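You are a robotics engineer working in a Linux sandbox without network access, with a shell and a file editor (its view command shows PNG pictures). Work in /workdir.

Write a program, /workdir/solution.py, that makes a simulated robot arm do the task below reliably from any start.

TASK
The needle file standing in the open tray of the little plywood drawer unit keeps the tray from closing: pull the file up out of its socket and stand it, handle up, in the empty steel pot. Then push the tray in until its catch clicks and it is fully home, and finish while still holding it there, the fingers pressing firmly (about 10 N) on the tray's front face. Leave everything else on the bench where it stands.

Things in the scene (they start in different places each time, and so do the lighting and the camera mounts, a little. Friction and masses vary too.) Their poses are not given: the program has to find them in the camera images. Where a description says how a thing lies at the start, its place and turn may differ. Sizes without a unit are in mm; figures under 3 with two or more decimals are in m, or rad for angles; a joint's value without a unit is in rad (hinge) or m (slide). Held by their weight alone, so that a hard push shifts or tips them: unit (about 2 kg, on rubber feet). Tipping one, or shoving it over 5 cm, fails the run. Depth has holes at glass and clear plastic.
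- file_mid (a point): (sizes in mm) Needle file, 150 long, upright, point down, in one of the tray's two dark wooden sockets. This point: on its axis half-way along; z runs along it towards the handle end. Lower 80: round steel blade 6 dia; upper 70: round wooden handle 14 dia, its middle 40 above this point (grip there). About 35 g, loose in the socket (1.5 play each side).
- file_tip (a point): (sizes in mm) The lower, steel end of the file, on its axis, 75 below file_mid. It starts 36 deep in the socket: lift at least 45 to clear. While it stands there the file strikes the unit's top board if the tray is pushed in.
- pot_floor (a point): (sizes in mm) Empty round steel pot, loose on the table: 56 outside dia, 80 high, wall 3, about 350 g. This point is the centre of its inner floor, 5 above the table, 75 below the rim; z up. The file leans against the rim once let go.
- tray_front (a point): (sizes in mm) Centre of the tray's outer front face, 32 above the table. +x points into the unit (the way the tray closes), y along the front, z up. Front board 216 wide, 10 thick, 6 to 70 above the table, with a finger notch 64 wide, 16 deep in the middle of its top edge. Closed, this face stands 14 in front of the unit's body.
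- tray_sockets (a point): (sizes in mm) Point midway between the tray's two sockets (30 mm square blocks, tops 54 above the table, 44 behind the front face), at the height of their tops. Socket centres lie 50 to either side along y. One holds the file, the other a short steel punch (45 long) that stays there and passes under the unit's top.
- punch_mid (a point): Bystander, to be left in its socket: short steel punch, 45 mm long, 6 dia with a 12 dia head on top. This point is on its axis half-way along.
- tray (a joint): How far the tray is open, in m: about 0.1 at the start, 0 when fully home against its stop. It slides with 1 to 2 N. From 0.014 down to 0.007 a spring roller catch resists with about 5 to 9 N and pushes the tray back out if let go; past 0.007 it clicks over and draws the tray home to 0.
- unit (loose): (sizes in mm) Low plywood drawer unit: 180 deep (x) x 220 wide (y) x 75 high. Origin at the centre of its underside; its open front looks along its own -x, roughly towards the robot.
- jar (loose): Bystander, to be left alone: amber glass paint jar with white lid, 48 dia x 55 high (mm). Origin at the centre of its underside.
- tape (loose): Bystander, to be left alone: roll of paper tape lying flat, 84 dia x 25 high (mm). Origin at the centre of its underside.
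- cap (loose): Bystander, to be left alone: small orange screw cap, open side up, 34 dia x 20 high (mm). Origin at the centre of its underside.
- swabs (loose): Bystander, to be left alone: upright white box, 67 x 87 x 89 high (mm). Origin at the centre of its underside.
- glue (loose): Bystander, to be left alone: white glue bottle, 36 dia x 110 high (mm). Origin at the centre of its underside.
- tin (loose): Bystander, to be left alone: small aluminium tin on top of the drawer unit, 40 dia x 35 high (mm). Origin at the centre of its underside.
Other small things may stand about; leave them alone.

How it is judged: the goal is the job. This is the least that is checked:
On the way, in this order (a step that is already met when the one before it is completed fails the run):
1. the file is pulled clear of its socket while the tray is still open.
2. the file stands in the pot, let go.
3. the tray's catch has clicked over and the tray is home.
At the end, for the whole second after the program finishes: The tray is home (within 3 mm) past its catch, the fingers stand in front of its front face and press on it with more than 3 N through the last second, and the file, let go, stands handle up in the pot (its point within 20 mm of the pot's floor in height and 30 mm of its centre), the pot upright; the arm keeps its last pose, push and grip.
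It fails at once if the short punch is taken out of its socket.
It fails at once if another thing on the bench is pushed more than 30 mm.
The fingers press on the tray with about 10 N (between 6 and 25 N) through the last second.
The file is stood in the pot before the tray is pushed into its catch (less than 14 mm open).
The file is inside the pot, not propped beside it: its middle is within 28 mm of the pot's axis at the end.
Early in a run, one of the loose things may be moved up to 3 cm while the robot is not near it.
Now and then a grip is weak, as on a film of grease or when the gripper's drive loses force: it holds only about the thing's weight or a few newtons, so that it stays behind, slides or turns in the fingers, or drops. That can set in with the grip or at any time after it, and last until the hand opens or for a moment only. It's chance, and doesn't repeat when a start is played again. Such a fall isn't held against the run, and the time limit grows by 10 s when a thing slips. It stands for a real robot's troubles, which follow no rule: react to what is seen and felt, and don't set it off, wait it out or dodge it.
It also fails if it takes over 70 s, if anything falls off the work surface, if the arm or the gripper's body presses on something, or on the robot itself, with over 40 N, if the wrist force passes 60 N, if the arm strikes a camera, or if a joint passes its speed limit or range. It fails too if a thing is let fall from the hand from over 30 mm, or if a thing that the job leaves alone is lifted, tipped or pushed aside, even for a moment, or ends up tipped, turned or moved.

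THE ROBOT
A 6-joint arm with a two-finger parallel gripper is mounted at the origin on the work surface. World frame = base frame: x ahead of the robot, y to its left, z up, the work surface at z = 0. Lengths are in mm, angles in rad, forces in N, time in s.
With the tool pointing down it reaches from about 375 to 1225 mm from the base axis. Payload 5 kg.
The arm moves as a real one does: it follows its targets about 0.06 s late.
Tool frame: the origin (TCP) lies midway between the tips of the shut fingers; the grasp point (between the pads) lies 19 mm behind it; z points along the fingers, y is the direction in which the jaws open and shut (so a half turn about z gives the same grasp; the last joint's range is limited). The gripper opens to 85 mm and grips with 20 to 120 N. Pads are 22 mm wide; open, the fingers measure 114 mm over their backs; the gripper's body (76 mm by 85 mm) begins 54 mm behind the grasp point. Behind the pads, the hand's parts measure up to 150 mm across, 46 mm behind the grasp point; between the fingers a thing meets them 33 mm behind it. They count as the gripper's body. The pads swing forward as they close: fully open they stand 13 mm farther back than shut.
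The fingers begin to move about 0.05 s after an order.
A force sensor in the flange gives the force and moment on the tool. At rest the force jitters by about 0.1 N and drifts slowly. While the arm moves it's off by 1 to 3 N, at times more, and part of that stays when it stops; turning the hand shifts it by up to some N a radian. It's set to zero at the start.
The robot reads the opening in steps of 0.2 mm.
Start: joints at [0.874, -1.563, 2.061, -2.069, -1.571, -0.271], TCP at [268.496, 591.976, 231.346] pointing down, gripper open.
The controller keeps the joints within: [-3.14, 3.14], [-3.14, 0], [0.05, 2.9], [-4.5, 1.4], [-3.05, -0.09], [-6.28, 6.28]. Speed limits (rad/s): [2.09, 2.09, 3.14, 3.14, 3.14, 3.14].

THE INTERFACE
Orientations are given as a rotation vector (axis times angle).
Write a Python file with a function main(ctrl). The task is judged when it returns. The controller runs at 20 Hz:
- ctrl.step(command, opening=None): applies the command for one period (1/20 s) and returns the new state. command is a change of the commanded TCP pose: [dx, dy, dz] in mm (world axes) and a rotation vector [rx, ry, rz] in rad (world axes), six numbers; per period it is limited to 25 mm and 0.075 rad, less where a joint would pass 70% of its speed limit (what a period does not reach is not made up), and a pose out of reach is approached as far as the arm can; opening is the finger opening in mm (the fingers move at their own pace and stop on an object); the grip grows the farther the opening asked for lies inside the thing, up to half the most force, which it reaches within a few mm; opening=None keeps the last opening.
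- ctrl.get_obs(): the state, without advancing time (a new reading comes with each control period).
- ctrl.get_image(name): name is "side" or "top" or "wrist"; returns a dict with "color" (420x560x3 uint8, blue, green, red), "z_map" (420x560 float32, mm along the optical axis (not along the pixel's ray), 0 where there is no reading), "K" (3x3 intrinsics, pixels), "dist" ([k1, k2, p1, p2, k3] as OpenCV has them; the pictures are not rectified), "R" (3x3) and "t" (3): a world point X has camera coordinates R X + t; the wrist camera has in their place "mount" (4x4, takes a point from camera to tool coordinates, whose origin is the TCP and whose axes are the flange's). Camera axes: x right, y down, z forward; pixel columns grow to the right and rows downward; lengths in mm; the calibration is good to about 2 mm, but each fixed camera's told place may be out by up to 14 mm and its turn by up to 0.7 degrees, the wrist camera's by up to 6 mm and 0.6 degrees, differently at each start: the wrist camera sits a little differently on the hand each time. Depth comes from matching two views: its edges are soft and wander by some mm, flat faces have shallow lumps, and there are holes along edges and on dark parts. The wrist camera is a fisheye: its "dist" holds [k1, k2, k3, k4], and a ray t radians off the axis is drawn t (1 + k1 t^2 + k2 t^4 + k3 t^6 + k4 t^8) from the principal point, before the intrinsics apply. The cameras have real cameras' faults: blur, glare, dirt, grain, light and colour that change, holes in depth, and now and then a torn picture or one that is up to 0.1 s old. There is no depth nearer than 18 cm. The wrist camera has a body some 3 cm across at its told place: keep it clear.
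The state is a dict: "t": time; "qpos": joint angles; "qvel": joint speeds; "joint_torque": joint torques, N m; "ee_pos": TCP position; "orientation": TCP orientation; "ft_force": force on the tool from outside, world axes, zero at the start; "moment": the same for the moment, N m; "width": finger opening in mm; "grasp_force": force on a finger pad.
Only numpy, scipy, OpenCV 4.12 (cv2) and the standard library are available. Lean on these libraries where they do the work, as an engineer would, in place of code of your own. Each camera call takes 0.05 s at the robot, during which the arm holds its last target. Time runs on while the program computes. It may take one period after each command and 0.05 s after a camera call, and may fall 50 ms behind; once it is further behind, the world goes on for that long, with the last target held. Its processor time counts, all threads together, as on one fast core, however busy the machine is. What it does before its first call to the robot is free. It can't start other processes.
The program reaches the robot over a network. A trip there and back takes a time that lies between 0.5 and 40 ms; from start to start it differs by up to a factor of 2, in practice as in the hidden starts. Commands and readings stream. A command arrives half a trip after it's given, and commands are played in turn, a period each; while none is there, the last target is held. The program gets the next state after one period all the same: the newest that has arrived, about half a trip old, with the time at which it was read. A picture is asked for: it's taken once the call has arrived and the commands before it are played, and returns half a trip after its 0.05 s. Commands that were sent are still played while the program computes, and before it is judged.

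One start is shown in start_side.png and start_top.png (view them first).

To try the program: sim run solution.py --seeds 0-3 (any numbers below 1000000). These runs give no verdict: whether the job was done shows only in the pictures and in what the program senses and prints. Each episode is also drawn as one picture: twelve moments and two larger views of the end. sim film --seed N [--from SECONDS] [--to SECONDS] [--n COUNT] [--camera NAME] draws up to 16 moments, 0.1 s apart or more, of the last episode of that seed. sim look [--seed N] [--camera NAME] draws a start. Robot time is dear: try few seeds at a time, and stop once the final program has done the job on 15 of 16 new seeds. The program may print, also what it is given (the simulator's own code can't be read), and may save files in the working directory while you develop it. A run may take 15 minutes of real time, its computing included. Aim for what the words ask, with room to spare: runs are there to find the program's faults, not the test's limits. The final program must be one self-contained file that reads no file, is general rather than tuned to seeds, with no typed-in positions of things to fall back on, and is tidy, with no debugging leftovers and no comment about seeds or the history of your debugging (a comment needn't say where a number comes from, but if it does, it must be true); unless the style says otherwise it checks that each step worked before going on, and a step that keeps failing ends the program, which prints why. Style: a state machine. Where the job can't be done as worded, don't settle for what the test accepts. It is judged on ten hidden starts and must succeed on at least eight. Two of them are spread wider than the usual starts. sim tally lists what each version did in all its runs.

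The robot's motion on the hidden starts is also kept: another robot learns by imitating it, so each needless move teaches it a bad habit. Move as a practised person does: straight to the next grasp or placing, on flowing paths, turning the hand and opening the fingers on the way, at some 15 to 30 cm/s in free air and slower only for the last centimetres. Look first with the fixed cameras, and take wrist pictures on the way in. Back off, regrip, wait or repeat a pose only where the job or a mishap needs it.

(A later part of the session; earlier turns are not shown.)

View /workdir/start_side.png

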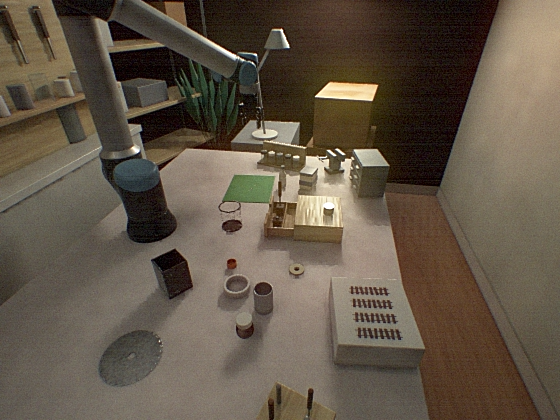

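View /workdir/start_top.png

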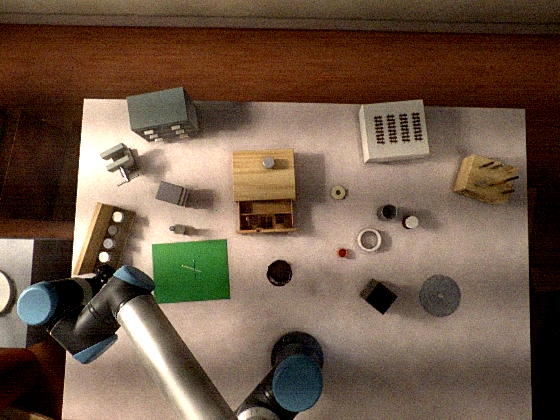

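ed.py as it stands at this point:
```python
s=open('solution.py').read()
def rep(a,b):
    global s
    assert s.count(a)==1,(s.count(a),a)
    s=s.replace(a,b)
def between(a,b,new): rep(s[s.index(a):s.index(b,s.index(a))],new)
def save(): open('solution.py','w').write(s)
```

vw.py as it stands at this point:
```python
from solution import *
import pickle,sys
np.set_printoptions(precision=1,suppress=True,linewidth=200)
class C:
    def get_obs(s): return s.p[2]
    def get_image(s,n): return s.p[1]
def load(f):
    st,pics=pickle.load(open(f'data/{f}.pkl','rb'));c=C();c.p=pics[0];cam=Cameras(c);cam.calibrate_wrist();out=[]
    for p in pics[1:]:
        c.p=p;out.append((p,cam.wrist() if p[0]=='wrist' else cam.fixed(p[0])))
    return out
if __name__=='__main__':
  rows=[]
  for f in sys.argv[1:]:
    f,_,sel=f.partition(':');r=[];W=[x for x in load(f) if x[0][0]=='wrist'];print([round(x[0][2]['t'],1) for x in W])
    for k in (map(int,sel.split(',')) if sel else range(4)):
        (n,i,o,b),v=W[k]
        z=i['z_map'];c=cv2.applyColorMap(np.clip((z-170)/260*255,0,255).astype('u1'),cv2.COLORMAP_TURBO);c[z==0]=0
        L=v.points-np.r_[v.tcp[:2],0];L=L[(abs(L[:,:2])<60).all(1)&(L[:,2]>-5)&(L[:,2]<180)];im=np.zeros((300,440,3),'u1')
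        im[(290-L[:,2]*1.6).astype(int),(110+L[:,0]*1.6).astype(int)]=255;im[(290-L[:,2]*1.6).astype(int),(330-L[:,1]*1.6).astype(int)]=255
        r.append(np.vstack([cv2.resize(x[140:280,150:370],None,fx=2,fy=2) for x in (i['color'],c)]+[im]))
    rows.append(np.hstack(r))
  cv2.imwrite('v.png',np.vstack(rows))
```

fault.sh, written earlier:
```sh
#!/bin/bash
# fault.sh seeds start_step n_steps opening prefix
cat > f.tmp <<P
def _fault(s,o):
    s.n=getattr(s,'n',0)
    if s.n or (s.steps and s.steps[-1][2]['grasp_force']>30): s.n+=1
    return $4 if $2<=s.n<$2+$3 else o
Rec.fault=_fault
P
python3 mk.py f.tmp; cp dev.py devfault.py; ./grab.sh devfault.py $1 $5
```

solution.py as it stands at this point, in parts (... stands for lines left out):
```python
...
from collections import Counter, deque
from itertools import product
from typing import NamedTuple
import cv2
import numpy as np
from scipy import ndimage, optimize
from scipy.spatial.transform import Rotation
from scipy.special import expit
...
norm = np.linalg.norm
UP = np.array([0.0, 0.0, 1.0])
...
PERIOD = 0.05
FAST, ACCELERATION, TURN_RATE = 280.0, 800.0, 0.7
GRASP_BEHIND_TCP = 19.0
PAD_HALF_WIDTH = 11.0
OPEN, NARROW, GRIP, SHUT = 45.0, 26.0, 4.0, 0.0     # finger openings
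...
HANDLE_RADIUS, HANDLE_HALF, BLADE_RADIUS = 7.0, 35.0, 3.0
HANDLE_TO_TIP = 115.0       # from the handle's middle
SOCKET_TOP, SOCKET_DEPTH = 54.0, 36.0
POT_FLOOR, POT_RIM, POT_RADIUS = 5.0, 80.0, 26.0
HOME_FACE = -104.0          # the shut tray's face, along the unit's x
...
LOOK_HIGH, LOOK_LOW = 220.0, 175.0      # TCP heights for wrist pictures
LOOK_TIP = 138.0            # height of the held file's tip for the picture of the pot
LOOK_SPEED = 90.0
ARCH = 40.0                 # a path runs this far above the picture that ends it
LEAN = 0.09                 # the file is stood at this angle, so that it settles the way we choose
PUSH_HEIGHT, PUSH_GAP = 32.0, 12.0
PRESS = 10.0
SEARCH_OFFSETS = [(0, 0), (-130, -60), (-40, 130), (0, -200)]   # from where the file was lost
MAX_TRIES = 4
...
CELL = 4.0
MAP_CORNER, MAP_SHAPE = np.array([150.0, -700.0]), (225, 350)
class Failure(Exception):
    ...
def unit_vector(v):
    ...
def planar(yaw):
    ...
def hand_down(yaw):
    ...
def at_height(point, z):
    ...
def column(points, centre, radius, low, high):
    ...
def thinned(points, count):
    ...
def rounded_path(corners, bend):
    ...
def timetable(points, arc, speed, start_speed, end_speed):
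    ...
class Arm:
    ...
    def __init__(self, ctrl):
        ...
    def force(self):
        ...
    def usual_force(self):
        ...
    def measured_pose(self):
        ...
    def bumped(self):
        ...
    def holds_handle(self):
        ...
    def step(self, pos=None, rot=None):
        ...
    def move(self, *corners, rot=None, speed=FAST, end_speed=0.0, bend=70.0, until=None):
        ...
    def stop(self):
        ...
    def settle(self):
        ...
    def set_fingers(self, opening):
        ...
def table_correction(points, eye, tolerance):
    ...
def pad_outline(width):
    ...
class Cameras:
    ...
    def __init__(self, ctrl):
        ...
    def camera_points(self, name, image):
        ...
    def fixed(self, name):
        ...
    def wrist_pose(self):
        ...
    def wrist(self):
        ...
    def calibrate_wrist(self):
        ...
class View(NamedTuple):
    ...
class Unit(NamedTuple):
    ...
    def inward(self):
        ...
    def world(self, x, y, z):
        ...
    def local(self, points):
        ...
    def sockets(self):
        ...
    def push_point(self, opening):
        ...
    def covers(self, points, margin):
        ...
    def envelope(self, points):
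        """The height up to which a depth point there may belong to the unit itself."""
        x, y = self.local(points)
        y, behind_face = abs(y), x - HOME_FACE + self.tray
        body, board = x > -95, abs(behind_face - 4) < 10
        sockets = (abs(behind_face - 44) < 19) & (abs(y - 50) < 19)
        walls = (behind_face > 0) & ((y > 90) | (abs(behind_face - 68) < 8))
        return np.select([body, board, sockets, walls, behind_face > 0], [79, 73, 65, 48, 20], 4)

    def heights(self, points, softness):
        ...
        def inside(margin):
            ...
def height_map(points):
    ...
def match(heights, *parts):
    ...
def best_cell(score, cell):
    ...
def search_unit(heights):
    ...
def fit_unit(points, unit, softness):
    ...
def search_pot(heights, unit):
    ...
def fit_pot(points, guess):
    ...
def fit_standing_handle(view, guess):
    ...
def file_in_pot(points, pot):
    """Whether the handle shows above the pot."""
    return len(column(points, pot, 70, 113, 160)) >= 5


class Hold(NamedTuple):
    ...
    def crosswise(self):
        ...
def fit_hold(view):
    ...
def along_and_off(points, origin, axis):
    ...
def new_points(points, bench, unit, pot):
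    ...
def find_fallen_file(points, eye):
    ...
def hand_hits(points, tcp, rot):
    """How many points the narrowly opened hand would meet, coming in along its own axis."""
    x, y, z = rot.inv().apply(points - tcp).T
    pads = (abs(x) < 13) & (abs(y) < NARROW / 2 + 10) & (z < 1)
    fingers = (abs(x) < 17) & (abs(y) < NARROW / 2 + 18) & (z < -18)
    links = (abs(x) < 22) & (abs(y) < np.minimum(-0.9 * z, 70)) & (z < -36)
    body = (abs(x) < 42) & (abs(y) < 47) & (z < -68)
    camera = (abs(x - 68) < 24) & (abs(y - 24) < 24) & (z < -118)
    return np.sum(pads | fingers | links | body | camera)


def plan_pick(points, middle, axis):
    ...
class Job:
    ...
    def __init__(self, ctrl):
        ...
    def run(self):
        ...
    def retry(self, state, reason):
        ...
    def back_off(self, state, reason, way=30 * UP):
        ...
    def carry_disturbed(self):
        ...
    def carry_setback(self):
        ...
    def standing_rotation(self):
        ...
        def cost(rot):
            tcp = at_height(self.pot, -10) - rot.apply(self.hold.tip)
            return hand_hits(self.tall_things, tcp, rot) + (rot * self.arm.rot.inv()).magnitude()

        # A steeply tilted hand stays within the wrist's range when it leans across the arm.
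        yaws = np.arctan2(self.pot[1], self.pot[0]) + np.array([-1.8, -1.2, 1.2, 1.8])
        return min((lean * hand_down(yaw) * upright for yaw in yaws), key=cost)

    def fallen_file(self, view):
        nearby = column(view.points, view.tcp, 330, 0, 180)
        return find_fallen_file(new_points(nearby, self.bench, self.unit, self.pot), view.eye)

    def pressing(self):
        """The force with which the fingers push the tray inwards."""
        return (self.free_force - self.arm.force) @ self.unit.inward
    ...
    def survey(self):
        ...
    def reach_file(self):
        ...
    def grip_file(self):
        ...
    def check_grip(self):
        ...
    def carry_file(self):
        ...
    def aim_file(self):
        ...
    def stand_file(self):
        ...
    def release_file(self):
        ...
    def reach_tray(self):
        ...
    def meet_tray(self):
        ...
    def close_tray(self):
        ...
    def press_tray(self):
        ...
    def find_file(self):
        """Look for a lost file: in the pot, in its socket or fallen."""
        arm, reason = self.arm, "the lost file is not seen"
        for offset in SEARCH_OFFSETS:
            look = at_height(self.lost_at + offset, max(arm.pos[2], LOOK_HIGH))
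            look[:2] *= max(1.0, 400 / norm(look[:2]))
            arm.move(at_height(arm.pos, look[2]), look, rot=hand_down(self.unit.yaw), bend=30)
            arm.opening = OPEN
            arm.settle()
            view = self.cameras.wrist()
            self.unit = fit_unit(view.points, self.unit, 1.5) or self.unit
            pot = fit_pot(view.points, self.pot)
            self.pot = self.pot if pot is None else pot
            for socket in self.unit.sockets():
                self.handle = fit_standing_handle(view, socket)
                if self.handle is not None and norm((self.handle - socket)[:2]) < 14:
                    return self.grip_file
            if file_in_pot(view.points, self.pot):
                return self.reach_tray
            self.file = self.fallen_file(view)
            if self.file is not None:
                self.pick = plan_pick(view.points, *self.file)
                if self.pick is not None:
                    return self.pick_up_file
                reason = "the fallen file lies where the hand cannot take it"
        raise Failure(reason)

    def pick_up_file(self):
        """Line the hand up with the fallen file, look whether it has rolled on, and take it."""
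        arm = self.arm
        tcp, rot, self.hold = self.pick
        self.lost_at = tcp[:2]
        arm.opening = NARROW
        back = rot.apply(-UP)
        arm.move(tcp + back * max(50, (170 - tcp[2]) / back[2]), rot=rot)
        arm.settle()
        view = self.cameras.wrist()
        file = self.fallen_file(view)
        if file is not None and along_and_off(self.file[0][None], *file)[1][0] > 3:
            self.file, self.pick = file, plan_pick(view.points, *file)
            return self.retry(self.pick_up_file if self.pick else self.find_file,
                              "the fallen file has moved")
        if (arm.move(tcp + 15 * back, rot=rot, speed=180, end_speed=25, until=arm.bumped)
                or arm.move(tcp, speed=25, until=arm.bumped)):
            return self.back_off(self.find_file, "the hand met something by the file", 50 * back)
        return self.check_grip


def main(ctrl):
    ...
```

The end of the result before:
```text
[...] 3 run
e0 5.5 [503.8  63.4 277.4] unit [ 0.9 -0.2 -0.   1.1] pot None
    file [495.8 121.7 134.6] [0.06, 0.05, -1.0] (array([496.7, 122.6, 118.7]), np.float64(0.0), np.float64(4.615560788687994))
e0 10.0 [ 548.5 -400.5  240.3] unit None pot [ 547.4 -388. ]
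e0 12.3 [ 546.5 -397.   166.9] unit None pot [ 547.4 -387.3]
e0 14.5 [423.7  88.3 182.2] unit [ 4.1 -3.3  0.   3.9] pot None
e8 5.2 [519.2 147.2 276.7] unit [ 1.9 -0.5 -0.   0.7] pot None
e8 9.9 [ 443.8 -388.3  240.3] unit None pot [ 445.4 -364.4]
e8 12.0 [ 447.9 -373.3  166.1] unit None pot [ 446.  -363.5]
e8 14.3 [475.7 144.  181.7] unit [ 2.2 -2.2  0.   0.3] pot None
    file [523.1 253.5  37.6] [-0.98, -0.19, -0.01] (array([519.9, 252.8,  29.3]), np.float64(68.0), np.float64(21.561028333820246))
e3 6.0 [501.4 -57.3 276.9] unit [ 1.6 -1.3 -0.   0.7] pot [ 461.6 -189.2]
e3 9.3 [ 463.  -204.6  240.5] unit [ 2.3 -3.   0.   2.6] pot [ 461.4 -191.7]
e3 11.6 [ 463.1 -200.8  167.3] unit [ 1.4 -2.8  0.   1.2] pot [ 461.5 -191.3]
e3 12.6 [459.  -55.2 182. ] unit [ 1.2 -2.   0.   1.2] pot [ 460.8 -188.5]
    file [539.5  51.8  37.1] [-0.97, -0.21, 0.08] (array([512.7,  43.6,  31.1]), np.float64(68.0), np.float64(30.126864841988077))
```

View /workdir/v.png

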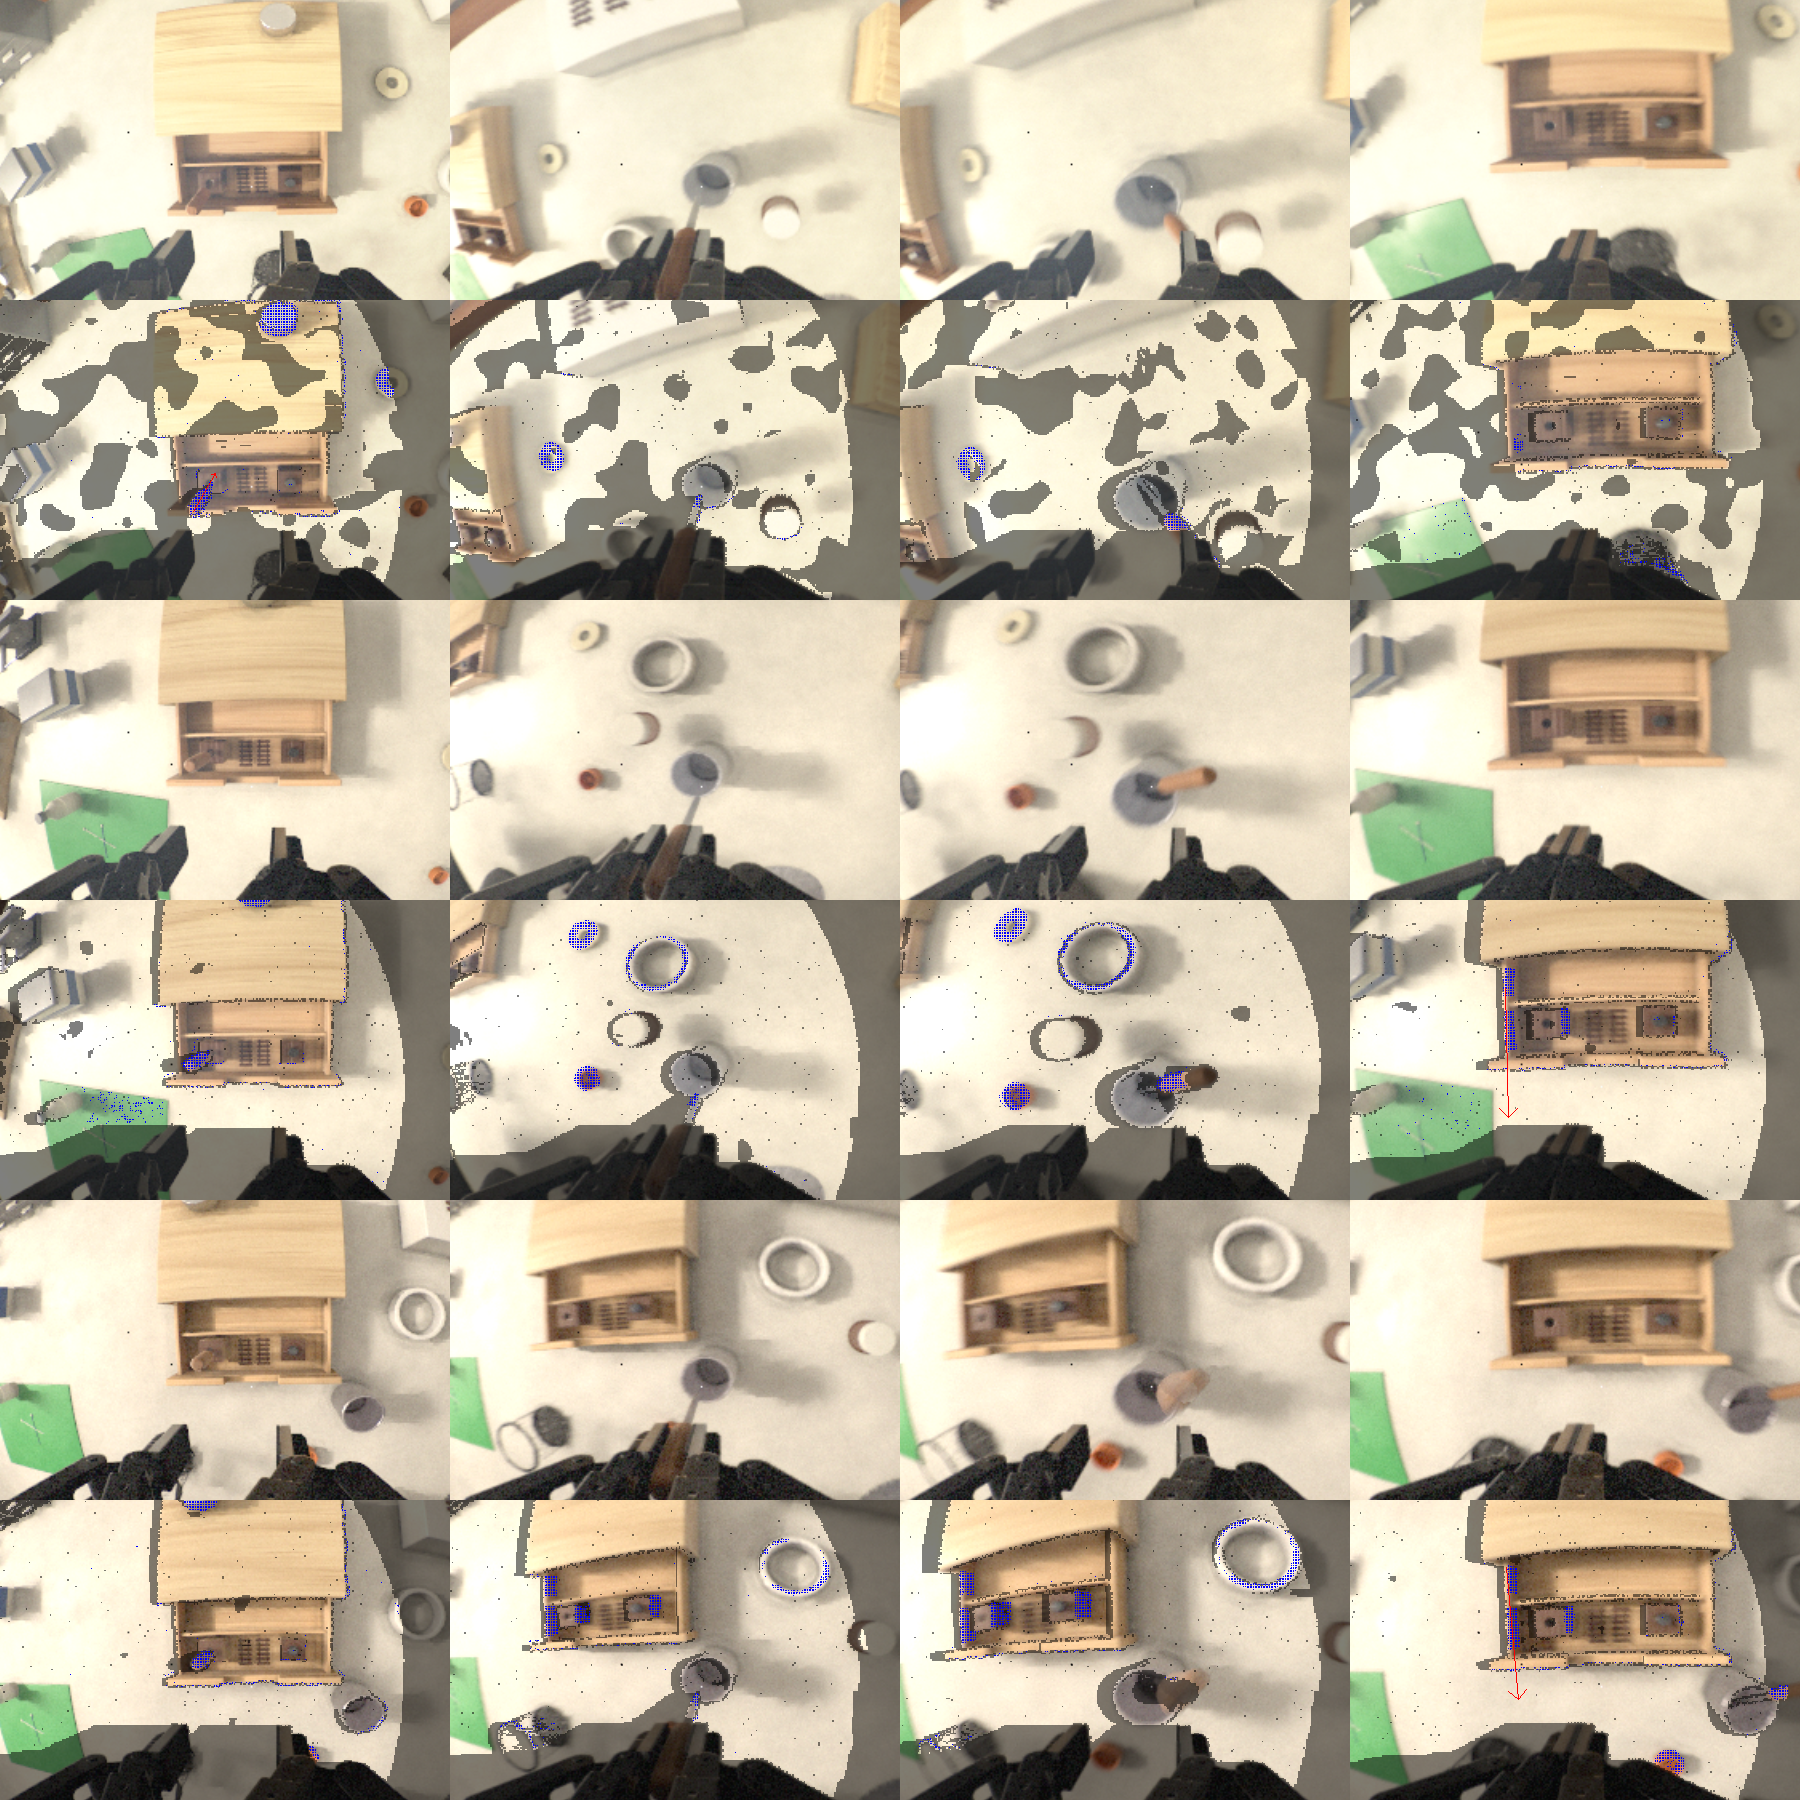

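```bash
cd /workdir; python3 - <<'E'
from ed import *
rep("(y > 90)","(y > 85)")
rep("(abs(behind_face - 44) < 19) & (abs(y - 50) < 19)","(abs(behind_face - 44) < 21) & (abs(y - 50) < 21)")
rep("x > -95, abs(behind_face - 4) < 10","x > -97, abs(behind_face - 5) < 12")
rep("body = (abs(x) < 42) & (abs(y) < 47) & (z < -68)","body = (abs(x / 42) ** 3 + abs(y / 47) ** 3 < 1) & (z < -69)")
rep('''    def fallen_file(self, view):
        nearby = column(view.points, view.tcp, 330, 0, 180)''','''    def fallen_file(self, view, centre, radius):
        nearby = column(view.points, centre, radius, 0, 180)''')
rep("self.file = self.fallen_file(view)","self.file = self.fallen_file(view, look, 330)")
rep("        file = self.fallen_file(view)\n        if file is not None and along_and_off(self.file[0][None], *file)[1][0] > 3:",
"        middle, axis = self.file\n        file = self.fallen_file(view, middle + 40 * axis, 150)\n        if file is not None and norm(np.cross(file[0] - middle, axis)) > 3:")
save()
import pickle,glob
for f in sorted(glob.glob('data/[a-er][0-9]*.pkl')):
    print(f[5:-4],''.join(p[0][0] for p in pickle.load(open(f,'rb'))[1]),end='; ')
E
./fault.sh 10 32 6 17 c; ./fault.sh 0,8,13,2 14 6 17 f;  python3 rp.py f0 f8 f13 f2 | grep -B1 file; sim tally | tail -4
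```

View /workdir/v.png

```text
a8 wttswtwtwww; b9 wttswtwww; c10 wttswtwwww; c13 wttswtwwww; d0 wttswtwwwwww; d1 wttswtwwwww; d5 wttswtwwwwsw; e0 wttswtwtwww; e3 wttswtwtwwsw; e8 wttswtwtwww; r0 wtswwww; r1 wtswwww; r11 wttswtwwsw; r2 wtswwww; r3 wtswtwww; r4 wttswtwwsw; r5 wttswtwwwwww; r6 wtswtwwswwww; r7 wttswtwwsw; seed 10: ran (26.3 s, 0.42 s of it while the program computed)
  peaks (forces smoothed over 0.04 s; joint_speed as a share of its limit): {'wrist_N': 12.83, 'joint_speed': 0.37}
  printed:
      0.0 s  survey
      0.0 s  reach_file
      2.9 s  grip_file
      3.7 s  check_grip
      4.0 s  carry_file
             the file slipped out of the fingers
      6.4 s  find_file
      7.9 s  pick_up_file
     12.2 s  check_grip
     12.5 s  carry_file
     15.3 s  aim_file
     15.3 s  stand_file
     17.1 s  release_file
     17.9 s  reach_tray
     20.4 s  meet_tray
     21.2 s  close_tray
     22.6 s  press_tray
    Done: the file stands in the pot, the tray is held home with 9.7 N.
    hold drift [-0.  -0.2 -0.1] pad 4.7
    data/c_1799217982098979183.pkl
seed 10 drawn, picture: /workdir/pics/film_39_10.png
1 run
seed 0: ran (12.2 s, 0.21 s of it while the program computed)
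  peaks (forces smoothed over 0.04 s; joint_speed as a share of its limit): {'wrist_N': 2.26, 'joint_speed': 0.34}
  printed:
      0.0 s  survey
      0.0 s  reach_file
      2.7 s  grip_file
      3.5 s  check_grip
      3.9 s  carry_file
             the file slipped out of the fingers
      5.3 s  find_file
    Stopped: the lost file is not seen.
    hold drift [ 0.1 -0.1  0.3] pad 0.0
    data/c_1799218016553068639.pkl
seed 8: ran (24.61 s, 0.41 s of it while the program computed)
  peaks (forces smoothed over 0.04 s; joint_speed as a share of its limit): {'wrist_N': 13.35, 'joint_speed': 0.45}
  printed:
      0.0 s  survey
      0.0 s  reach_file
      2.6 s  grip_file
      3.4 s  check_grip
      3.7 s  carry_file
             the file slipped out of the fingers
      5.2 s  find_file
      5.4 s  pick_up_file
     10.8 s  check_grip
     11.0 s  carry_file
     14.6 s  aim_file
     14.6 s  stand_file
     16.1 s  release_file
     16.9 s  reach_tray
     19.2 s  meet_tray
     20.0 s  close_tray
     21.4 s  press_tray
    Done: the file stands in the pot, the tray is held home with 9.8 N.
    hold drift [-0.2  0.2 -0.1] pad 4.9
    data/c_1799218040095736032.pkl
seed 13: ran (12.49 s, 0.85 s of it while the program computed)
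  peaks (forces smoothed over 0.04 s; joint_speed as a share of its limit): {'wrist_N': 2.29, 'joint_speed': 0.32}
  printed:
      0.0 s  survey
      0.0 s  reach_file
      2.5 s  grip_file
      3.3 s  check_grip
      3.6 s  carry_file
             the file slipped out of the fingers
      5.1 s  find_file
    Stopped: the fallen file lies where the hand cannot take it.
    hold drift [-0.3 -0.1 -0.2] pad 0.0
    data/c_1799218020436671413.pkl
seed 2: ran (24.16 s, 0.31 s of it while the program computed)
  peaks (forces smoothed over 0.04 s; joint_speed as a share of its limit): {'wrist_N': 12.85, 'joint_speed': 0.42}
  printed:
      0.0 s  survey
      0.0 s  reach_file
      2.7 s  grip_file
      3.5 s  check_grip
      3.8 s  carry_file
             the file slipped out of the fingers
      5.2 s  find_file
      5.5 s  pick_up_file
     10.5 s  check_grip
     10.7 s  carry_file
     13.5 s  aim_file
     13.5 s  stand_file
     15.2 s  release_file
     15.9 s  reach_tray
     18.4 s  meet_tray
     19.2 s  close_tray
     20.6 s  press_tray
    Done: the file stands in the pot, the tray is held home with 9.7 N.
    hold drift [ 0.1 -0.1  0.1] pad 4.7
    data/c_1799218034264088635.pkl
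seed 0 drawn, picture: /workdir/pics/film_43_0.png
seed 2 drawn, picture: /workdir/pics/film_43_2.png
seed 8 drawn, picture: /workdir/pics/film_43_8.png
seed 13 drawn, picture: /workdir/pics/film_43_13.png
4 run
f8 5.5 [511.5  96.3 274. ] unit [ 3.   0.1 -0.   1.5] pot None
    file [627.7 -16.2  14.5] [-0.62, 0.73, 0.28] (array([621.2,  -8.6,   8.3]), np.float64(68.0), np.float64(38.43522333605256))
f8 8.9 [ 704.6 -106.4  169.8] unit [-3.7  2.4  0.  -3.2] pot None
    file [626.1 -14.3  15.1] [-0.61, 0.73, 0.29] (array([619.6,  -6.6,   8.4]), np.float64(68.0), np.float64(38.95998011606633))
--
f13 5.4 [515.4 118.7 273.8] unit [ 1.1 -1.6  0.   0.7] pot None
    file [513.4 103.2  48.3] [-0.06, 0.95, -0.3] None
f13 6.6 [395.4  60.  273.9] unit [ 2.3 -0.8  0.   1.7] pot None
    file [513.4 102.1  47.5] [-0.06, 0.95, -0.3] None
f13 8.1 [475.5 248.6 273.8] unit [2.1 1.8 0.  1.8] pot None
    file [512.8 104.7  48.3] [-0.08, 0.96, -0.28] None
f13 10.1 [515.4 -81.5 273.9] unit [ 1.7 -1.2  0.   0.7] pot None
    file [514.9 101.9  47.6] [-0.05, 0.96, -0.28] None
f2 5.6 [524.2  19.2 273.9] unit [1.4 1.4 0.  1.7] pot None
    file [528.5 -41.    7. ] [-0.12, 0.99, 0.02] (array([527.5, -32.7,   7.2]), np.float64(59.99999999999999), np.float64(31.191704707719275))
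f2 8.7 [ 540.7 -123.3  170.5] unit [-1.5  4.6  0.  -0.6] pot None
    file [527.9 -37.4   7. ] [-0.14, 0.99, -0.01] (array([526.8, -29.6,   6.9]), np.float64(59.99999999999999), np.float64(29.58008870919342))
version 11, devfault.py: 3 runs, on seeds 0,3,8; peak wrist force 15 N, highest fall 57 mm, largest shift of a thing to be left alone 1 mm
version 12, devfault.py: 1 runs, on seeds 10; peak wrist force 13 N, highest fall 126 mm, largest shift of a thing to be left alone 0 mm
version 13, devfault.py: 4 runs, on seeds 0,2,8,13; peak wrist force 13 N, highest fall 238 mm, largest shift of a thing to be left alone 0 mm
The program as it stands hasn't run.
```

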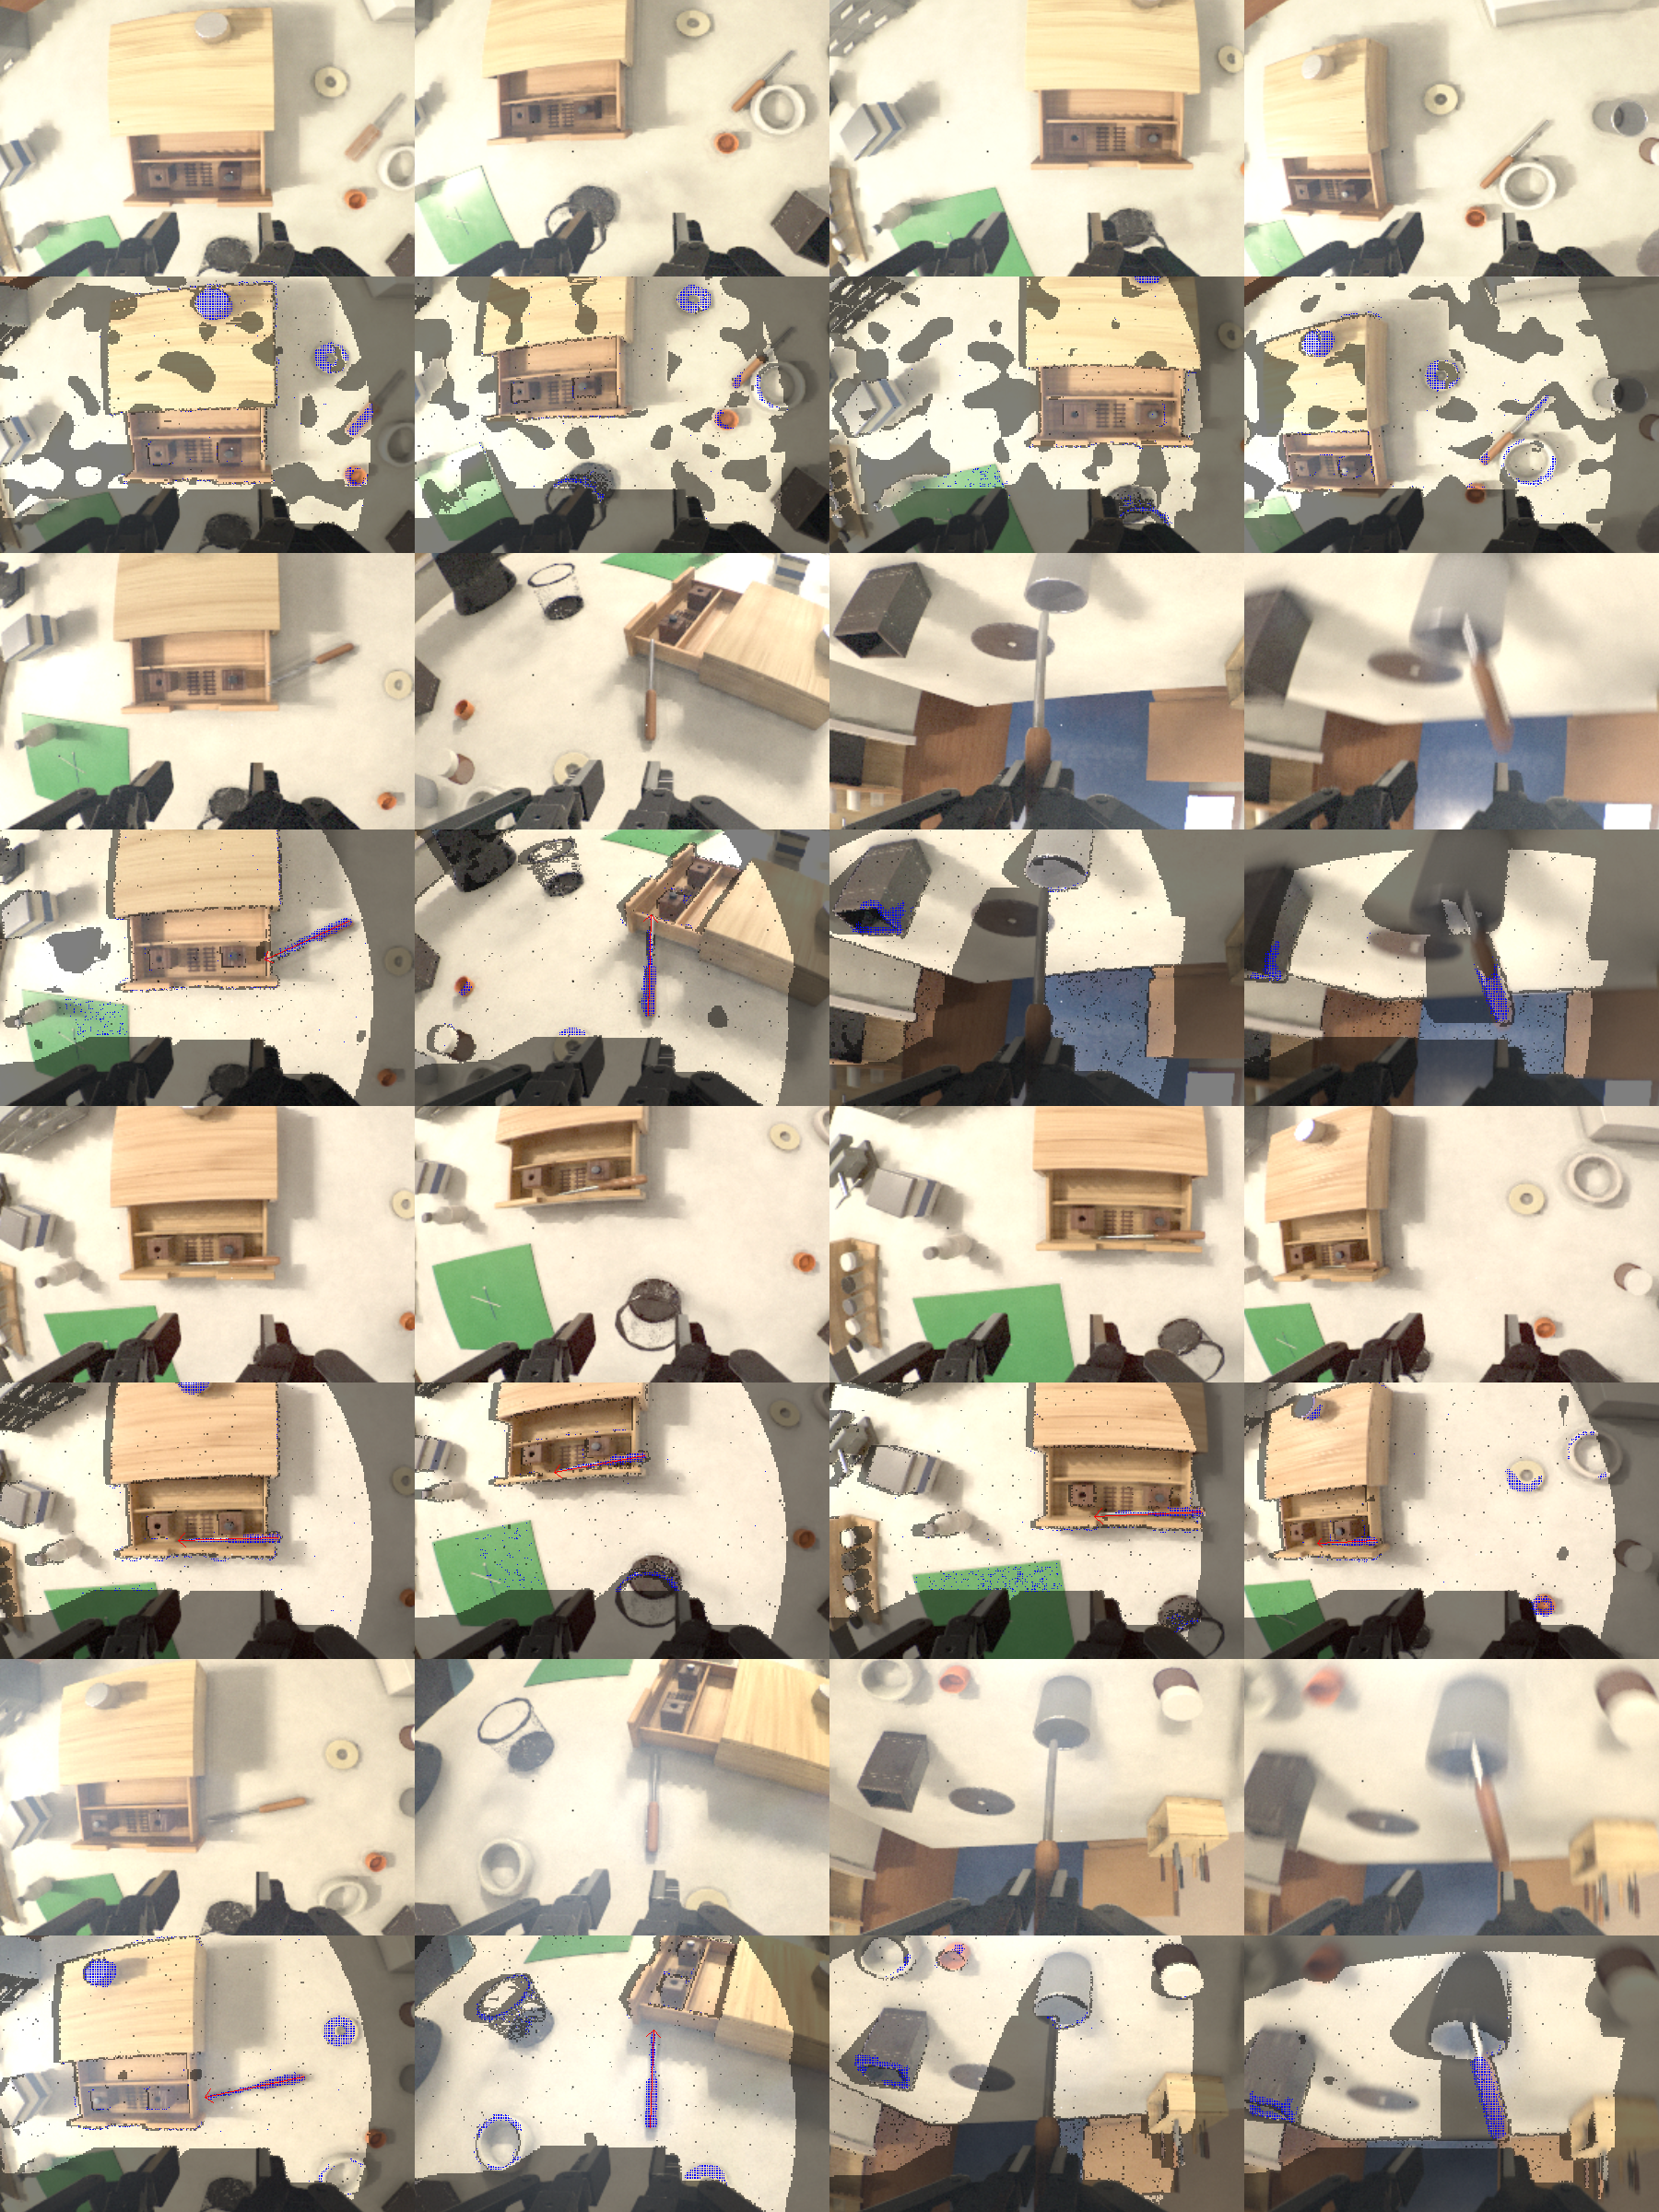

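```bash
cd /workdir; python3 - <<'E'
from ed import *
rep("    return len(column(points, pot, 70, 113, 160)) >= 5","    return len(column(points, pot, 42, 97, 113)) + len(column(points, pot, 70, 113, 160)) >= 6")
save()
E
python3 - <<'E'
from vw import *
import solution as S
for f in 'r4 r7 r11 r6 r3 e3 d5 e0 e8'.split():
    W=[x[1] for x in load(f) if x[0][0]=='wrist'];v=W[2] if f[0]=='r' else W[-2];p=v.tcp[:2]+[0,9]
    print(f,len(column(v.points,p,42,97,113)),len(column(v.points,p,70,113,160)))
L=load('f13');top=np.vstack([v for p,v in L if p[0]=='top'][:2]);H=height_map(top);u=fit_unit(top,search_unit(H),3);pot=search_pot(H,u)
W=[x[1] for x in L if x[0][0]=='wrist'];v=W[1];u=fit_unit(v.points,u,1.5)
F=find_fallen_file(new_points(column(v.points,v.tcp,330,0,180),H,u,pot),v.eye);print(F,u.local(F[0]),u)
hh=S.hand_hits
for S.NARROW in (26,20):
  N=[];S.hand_hits=lambda p,t,r:(N.append(hh(p,t,r)),N[-1])[1];print(plan_pick(v.points,*F),sorted(N)[:5])
E
cat solution.py | sed -n '/^class Job/,$p'; awk 'length>100' solution.py
```

```text
r4 13 0
r7 52 0
r11 70 0
r6 75 0
r3 46 83
e3 1 3
d5 0 0
e0 55 5
e8 68 80
(array([513.1, 103.2,  48.3]), array([-0.1,  1. , -0.3])) [-180.5  -79.2] Unit(x=np.float64(695.1041923415153), y=np.float64(179.0745894865158), yaw=np.float64(-0.01835521564014249), tray=np.float64(99.90226762931854))
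None [np.int64(6), np.int64(6), np.int64(8), np.int64(9), np.int64(11)]
(array([513.3,  82.6,  52.5]), Rotation.from_matrix(array([[ 0.4,  0.8, -0.4],
                            [ 0.8, -0.1,  0.5],
                            [ 0.4, -0.5, -0.7]])), Hold(tip=array([ 89.3,   0. , 102.5]), angle=np.float64(0.6981317007977318))) [np.int64(2), np.int64(3), np.int64(3), np.int64(7), np.int64(8)]
class Job:
    """Each state is a method that does its step, checks it and returns the next state.

    survey > reach_file > grip_file > carry_file > aim_file > stand_file > release_file
    > reach_tray > close_tray > press_tray. A lost file leads to find_file and pick_up_file.
    """

    def __init__(self, ctrl):
        self.arm = Arm(ctrl)
        self.cameras = Cameras(ctrl)
        self.setbacks = Counter()
        self.bench = self.tall_things = self.unit = self.pot = self.handle = None
        self.hold = self.file = self.pick = self.lost_at = self.free_force = None

    def run(self):
        self.cameras.calibrate_wrist()
        state = self.survey
        while state is not None:
            print(f"{self.arm.obs['t']:5.1f} s  {state.__name__}")
            state = state()

    def retry(self, state, reason):
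        """Go on with `state` after a setback, unless it keeps happening."""
        self.setbacks[reason] += 1
        if self.setbacks[reason] >= MAX_TRIES:
            raise Failure(f"{reason} ({MAX_TRIES} times)")
        print(f"         {reason}")
        return state

    def back_off(self, state, reason, way=30 * UP):
        """Draw back from an unwanted contact, then retry."""
        self.arm.stop()
        self.arm.move(self.arm.pos + way)
        self.arm.settle()
        return self.retry(state, reason)

    def carry_disturbed(self):
        return self.arm.bumped() or not self.arm.holds_handle()

    def carry_setback(self):
        if self.arm.holds_handle():
            return self.back_off(self.carry_file, "the file met something")
        self.arm.opening = OPEN
        self.arm.settle()
        self.lost_at = self.arm.pos[:2]
        return self.retry(self.find_file, "the file slipped out of the fingers")

    def standing_rotation(self):
        """The hand's rotation for standing the file, leaning away from the tray's lane."""
        lean = Rotation.from_rotvec(-LEAN * np.sign(self.unit.local(self.pot)[1]) * self.unit.inward)
        upright = Rotation.from_euler("y", -self.hold.angle)
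        if not self.hold.crosswise:
            return lean * hand_down(self.unit.yaw) * upright

        def cost(rot):
            tcp = at_height(self.pot, -10) - rot.apply(self.hold.tip)
            return hand_hits(self.tall_things, tcp, rot) + (rot * self.arm.rot.inv()).magnitude()

        # A steeply tilted hand stays within the wrist's range when it leans across the arm.
        yaws = np.arctan2(self.pot[1], self.pot[0]) + np.array([-1.8, -1.2, 1.2, 1.8])
        return min((lean * hand_down(yaw) * upright for yaw in yaws), key=cost)

    def fallen_file(self, view, centre, radius):
        nearby = column(view.points, centre, radius, 0, 180)
        return find_fallen_file(new_points(nearby, self.bench, self.unit, self.pot), view.eye)

    def pressing(self):
        """The force with which the fingers push the tray inwards."""
        return (self.free_force - self.arm.force) @ self.unit.inward

    # The states

    def survey(self):
        top = np.vstack([self.cameras.fixed("top") for _ in range(2)])
        self.bench = height_map(top)
        self.tall_things = top[(top[:, 2] > 60) & (top[:, 2] < 220)][::4]
        unit = search_unit(self.bench)
        self.unit = unit and fit_unit(top, unit, 3.0)
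        if self.unit is None:
            return self.retry(self.survey, "the drawer unit is not seen")
        self.pot = search_pot(self.bench, self.unit)
        if self.pot is None:
            return self.retry(self.survey, "the pot is not seen")
        points = np.vstack([top, self.cameras.fixed("side")])
        self.handle = max(self.unit.sockets(), key=lambda s: len(column(points, s, 35, 95, 185)))
        return self.reach_file

    def reach_file(self):
        arm, expected = self.arm, self.handle
        arm.opening = OPEN
        look = at_height(expected, LOOK_HIGH)
        arm.move(look + ARCH * UP, look, rot=hand_down(self.unit.yaw), end_speed=LOOK_SPEED)
        self.handle = fit_standing_handle(self.cameras.wrist(), expected)
        self.lost_at = expected[:2]
        if self.handle is None:
            return self.retry(self.find_file, "the file is not where it was expected")
        self.unit = Unit(*(self.unit[:2] + (self.handle - expected)[:2]), *self.unit[2:])
        return self.grip_file

    def grip_file(self):
        arm = self.arm
        grip = self.handle - GRASP_BEHIND_TCP * UP
        if arm.move(grip + 74 * UP, grip, speed=190, bend=16, until=arm.bumped):
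            return self.back_off(self.find_file, "the fingers met something above the file")
        # While the fingers close, see whether the pot still stands where it did.
        arm.opening = GRIP
        arm.step()
        near_pot = column(self.cameras.fixed("top"), self.pot, 100, -25, 200)
        pot = search_pot(height_map(near_pot), self.unit)
        self.pot = self.pot if pot is None else pot
        self.hold = Hold((HANDLE_TO_TIP - GRASP_BEHIND_TCP) * UP, 0.0)
        return self.check_grip

    def check_grip(self):
        arm = self.arm
        arm.set_fingers(GRIP)
        if arm.holds_handle() and arm.obs["grasp_force"] > 15:
            return self.carry_file
        on_handle = arm.holds_handle()
        arm.set_fingers(NARROW)
        if on_handle:
            return self.retry(self.check_grip, "the grip is weak")
        return self.back_off(self.find_file, "the fingers missed the handle",
                             arm.rot.apply(-50 * UP))

    def carry_file(self):
        """Lift straight up, and bring the file upright to above the pot."""
        arm, rot = self.arm, self.standing_rotation()
        look = at_height(self.pot, LOOK_TIP) - rot.apply(self.hold.tip)
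        if self.hold.crosswise:
            look -= 70 * at_height(rot.apply(UP), 0)    # keeps the pot in the camera's view
        over = look + ARCH * UP
        low = arm.pos[2] < over[2] - 120
        if low and arm.move(arm.pos + 60 * UP, end_speed=FAST, until=self.carry_disturbed):
            return self.carry_setback()
        if arm.move(at_height(arm.pos, over[2]), over, look, rot=rot, end_speed=LOOK_SPEED,
                    until=self.carry_disturbed):
            return self.carry_setback()
        if self.hold.angle:
            arm.settle()
        return self.aim_file

    def aim_file(self):
        """See the pot's exact place, and whether the file has moved in the fingers."""
        view = self.cameras.wrist()
        pot = fit_pot(view.points, self.pot)
        if pot is None:
            self.arm.settle()
            return self.retry(self.aim_file, "the pot is not seen under the hand")
        self.pot = pot
        hold = None if self.hold.crosswise else fit_hold(view)
        if hold is None:
            return self.stand_file
        moved = view.hand @ (hold.tip - self.hold.tip)
        if abs(hold.angle - self.hold.angle) > 0.2:
            self.hold = hold
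            self.arm.settle()
            return self.retry(self.carry_file, "the file has turned in the fingers")
        if norm(moved[:2]) > 10 or moved[2] < -10:
            self.hold = self.hold._replace(tip=hold.tip)
            return self.retry(self.stand_file, "the file has slid in the fingers")
        return self.stand_file

    def stand_file(self):
        """Lower the file until its tip is felt on the pot's floor."""
        arm = self.arm
        standing = at_height(self.pot, POT_FLOOR) - arm.rot.apply(self.hold.tip)
        entry = at_height(standing, min(standing[2] + 92, arm.pos[2]))
        if (arm.move(entry, standing + 14 * UP, speed=190, end_speed=30, bend=14,
                     until=self.carry_disturbed)
                or arm.move(standing + 2 * UP, speed=30, end_speed=12,
                            until=self.carry_disturbed)):
            if arm.pos[2] > standing[2] + 20 or not arm.holds_handle():
                return self.carry_setback()
        else:
            free = arm.usual_force[2]
            if not arm.move(standing - 14 * UP, speed=12, until=lambda: arm.force[2] - free > 2.5):
                return self.retry(self.release_file, "the file is down, but no floor is felt")
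        arm.stop()
        return self.release_file

    def release_file(self):
        arm = self.arm
        arm.set_fingers(OPEN)
        arm.move(at_height(arm.pos, max(LOOK_LOW, arm.pos[2] + 30)), end_speed=150)
        if (file_in_pot(self.cameras.wrist().points, self.pot)
                or file_in_pot(self.cameras.fixed("side"), self.pot)):
            return self.reach_tray
        self.lost_at = self.pot
        return self.retry(self.find_file, "the file is not seen in the pot")

    def reach_tray(self):
        """Bring the shut fingers down in front of the tray."""
        arm = self.arm
        arm.opening = SHUT
        look = at_height(self.unit.push_point(self.unit.tray + PUSH_GAP), LOOK_LOW)
        over = look + ARCH * UP
        arm.move(at_height(arm.pos, max(over[2], arm.pos[2])), over, look,
                 rot=hand_down(self.unit.yaw), end_speed=LOOK_SPEED)
        return self.meet_tray

    def meet_tray(self):
        arm = self.arm
        unit = fit_unit(self.cameras.wrist().points, self.unit, 1.5)
        if unit is None:
            arm.settle()
            return self.retry(self.meet_tray, "the tray is not seen under the hand")
        self.unit = unit
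        start = unit.push_point(unit.tray + PUSH_GAP)
        if arm.move(at_height(start, 125), start, unit.push_point(unit.tray),
                    rot=hand_down(unit.yaw), end_speed=50, bend=25, until=arm.bumped):
            return self.back_off(self.reach_tray, "the hand met something before the tray")
        self.free_force = arm.usual_force
        return self.close_tray

    def close_tray(self):
        """Slide the tray up to its catch, then more slowly over it."""
        for opening, speed, end_speed, limit in ((22, 130, 25, 13), (4.5, 25, 8, 18)):
            if opening < self.unit.tray and self.arm.move(
                    self.unit.push_point(opening), speed=speed, end_speed=end_speed,
                    until=lambda: self.pressing() > limit):
                return self.back_off(self.reach_tray, "the tray jams", -PUSH_GAP * self.unit.inward)
        return self.press_tray

    def press_tray(self):
        """Follow the tray to its stop and press there.

        The hand keeps its height: as the wrist yields, the pads bear down on the face, and
        that added weight keeps the unit from sliding. If it slides anyway, push no farther.
        """
        arm, inward, home = self.arm, self.unit.inward, self.unit.push_point(0)
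        steady, last_free = 0, arm.pos
        for _ in range(80):
            error = PRESS - self.pressing()
            steady = steady + 1 if abs(error) < 0.8 else 0
            if error > PRESS / 2:
                last_free = arm.pos
            if steady >= 5 or norm(arm.pos - last_free) > 1.5 or (arm.pos - home) @ inward > 9:
                break
            arm.step(arm.pos + (0.026 if error > 7 else 0.015) * error * inward)
        short = (home - arm.pos) @ inward
        if short > 6:
            return self.back_off(self.reach_tray, "the tray stops short", -PUSH_GAP * inward)
        if self.pressing() < 6.5:
            raise Failure(f"the unit gives way under {self.pressing():.1f} N")
        print(f"Done: the file stands in the pot, the tray is held home "
              f"with {self.pressing():.1f} N.")
        return None

    def find_file(self):
        """Look for a lost file: in the pot, in its socket or fallen."""
        arm, reason = self.arm, "the lost file is not seen"
        for offset in SEARCH_OFFSETS:
            look = at_height(self.lost_at + offset, max(arm.pos[2], LOOK_HIGH))
            look[:2] *= max(1.0, 400 / norm(look[:2]))
            arm.move(at_height(arm.pos, look[2]), look, rot=hand_down(self.unit.yaw), bend=30)
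            arm.opening = OPEN
            arm.settle()
            view = self.cameras.wrist()
            self.unit = fit_unit(view.points, self.unit, 1.5) or self.unit
            pot = fit_pot(view.points, self.pot)
            self.pot = self.pot if pot is None else pot
            for socket in self.unit.sockets():
                self.handle = fit_standing_handle(view, socket)
                if self.handle is not None and norm((self.handle - socket)[:2]) < 14:
                    return self.grip_file
            if file_in_pot(view.points, self.pot):
                return self.reach_tray
            self.file = self.fallen_file(view, look, 330)
            if self.file is not None:
                self.pick = plan_pick(view.points, *self.file)
                if self.pick is not None:
                    return self.pick_up_file
                reason = "the fallen file lies where the hand cannot take it"
        raise Failure(reason)

    def pick_up_file(self):
        """Line the hand up with the fallen file, look whether it has rolled on, and take it."""
        arm = self.arm
        tcp, rot, self.hold = self.pick
        self.lost_at = tcp[:2]
        arm.opening = NARROW
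        back = rot.apply(-UP)
        arm.move(tcp + back * max(50, (170 - tcp[2]) / back[2]), rot=rot)
        arm.settle()
        view = self.cameras.wrist()
        middle, axis = self.file
        file = self.fallen_file(view, middle + 40 * axis, 150)
        if file is not None and norm(np.cross(file[0] - middle, axis)) > 3:
            self.file, self.pick = file, plan_pick(view.points, *file)
            return self.retry(self.pick_up_file if self.pick else self.find_file,
                              "the fallen file has moved")
        if (arm.move(tcp + 15 * back, rot=rot, speed=180, end_speed=25, until=arm.bumped)
                or arm.move(tcp, speed=25, until=arm.bumped)):
            return self.back_off(self.find_file, "the hand met something by the file", 50 * back)
        return self.check_grip


def main(ctrl):
    try:
        Job(ctrl).run()
    except Failure as reason:
        print(f"Stopped: {reason}.")
        lean = Rotation.from_rotvec(-LEAN * np.sign(self.unit.local(self.pot)[1]) * self.unit.inward)
```

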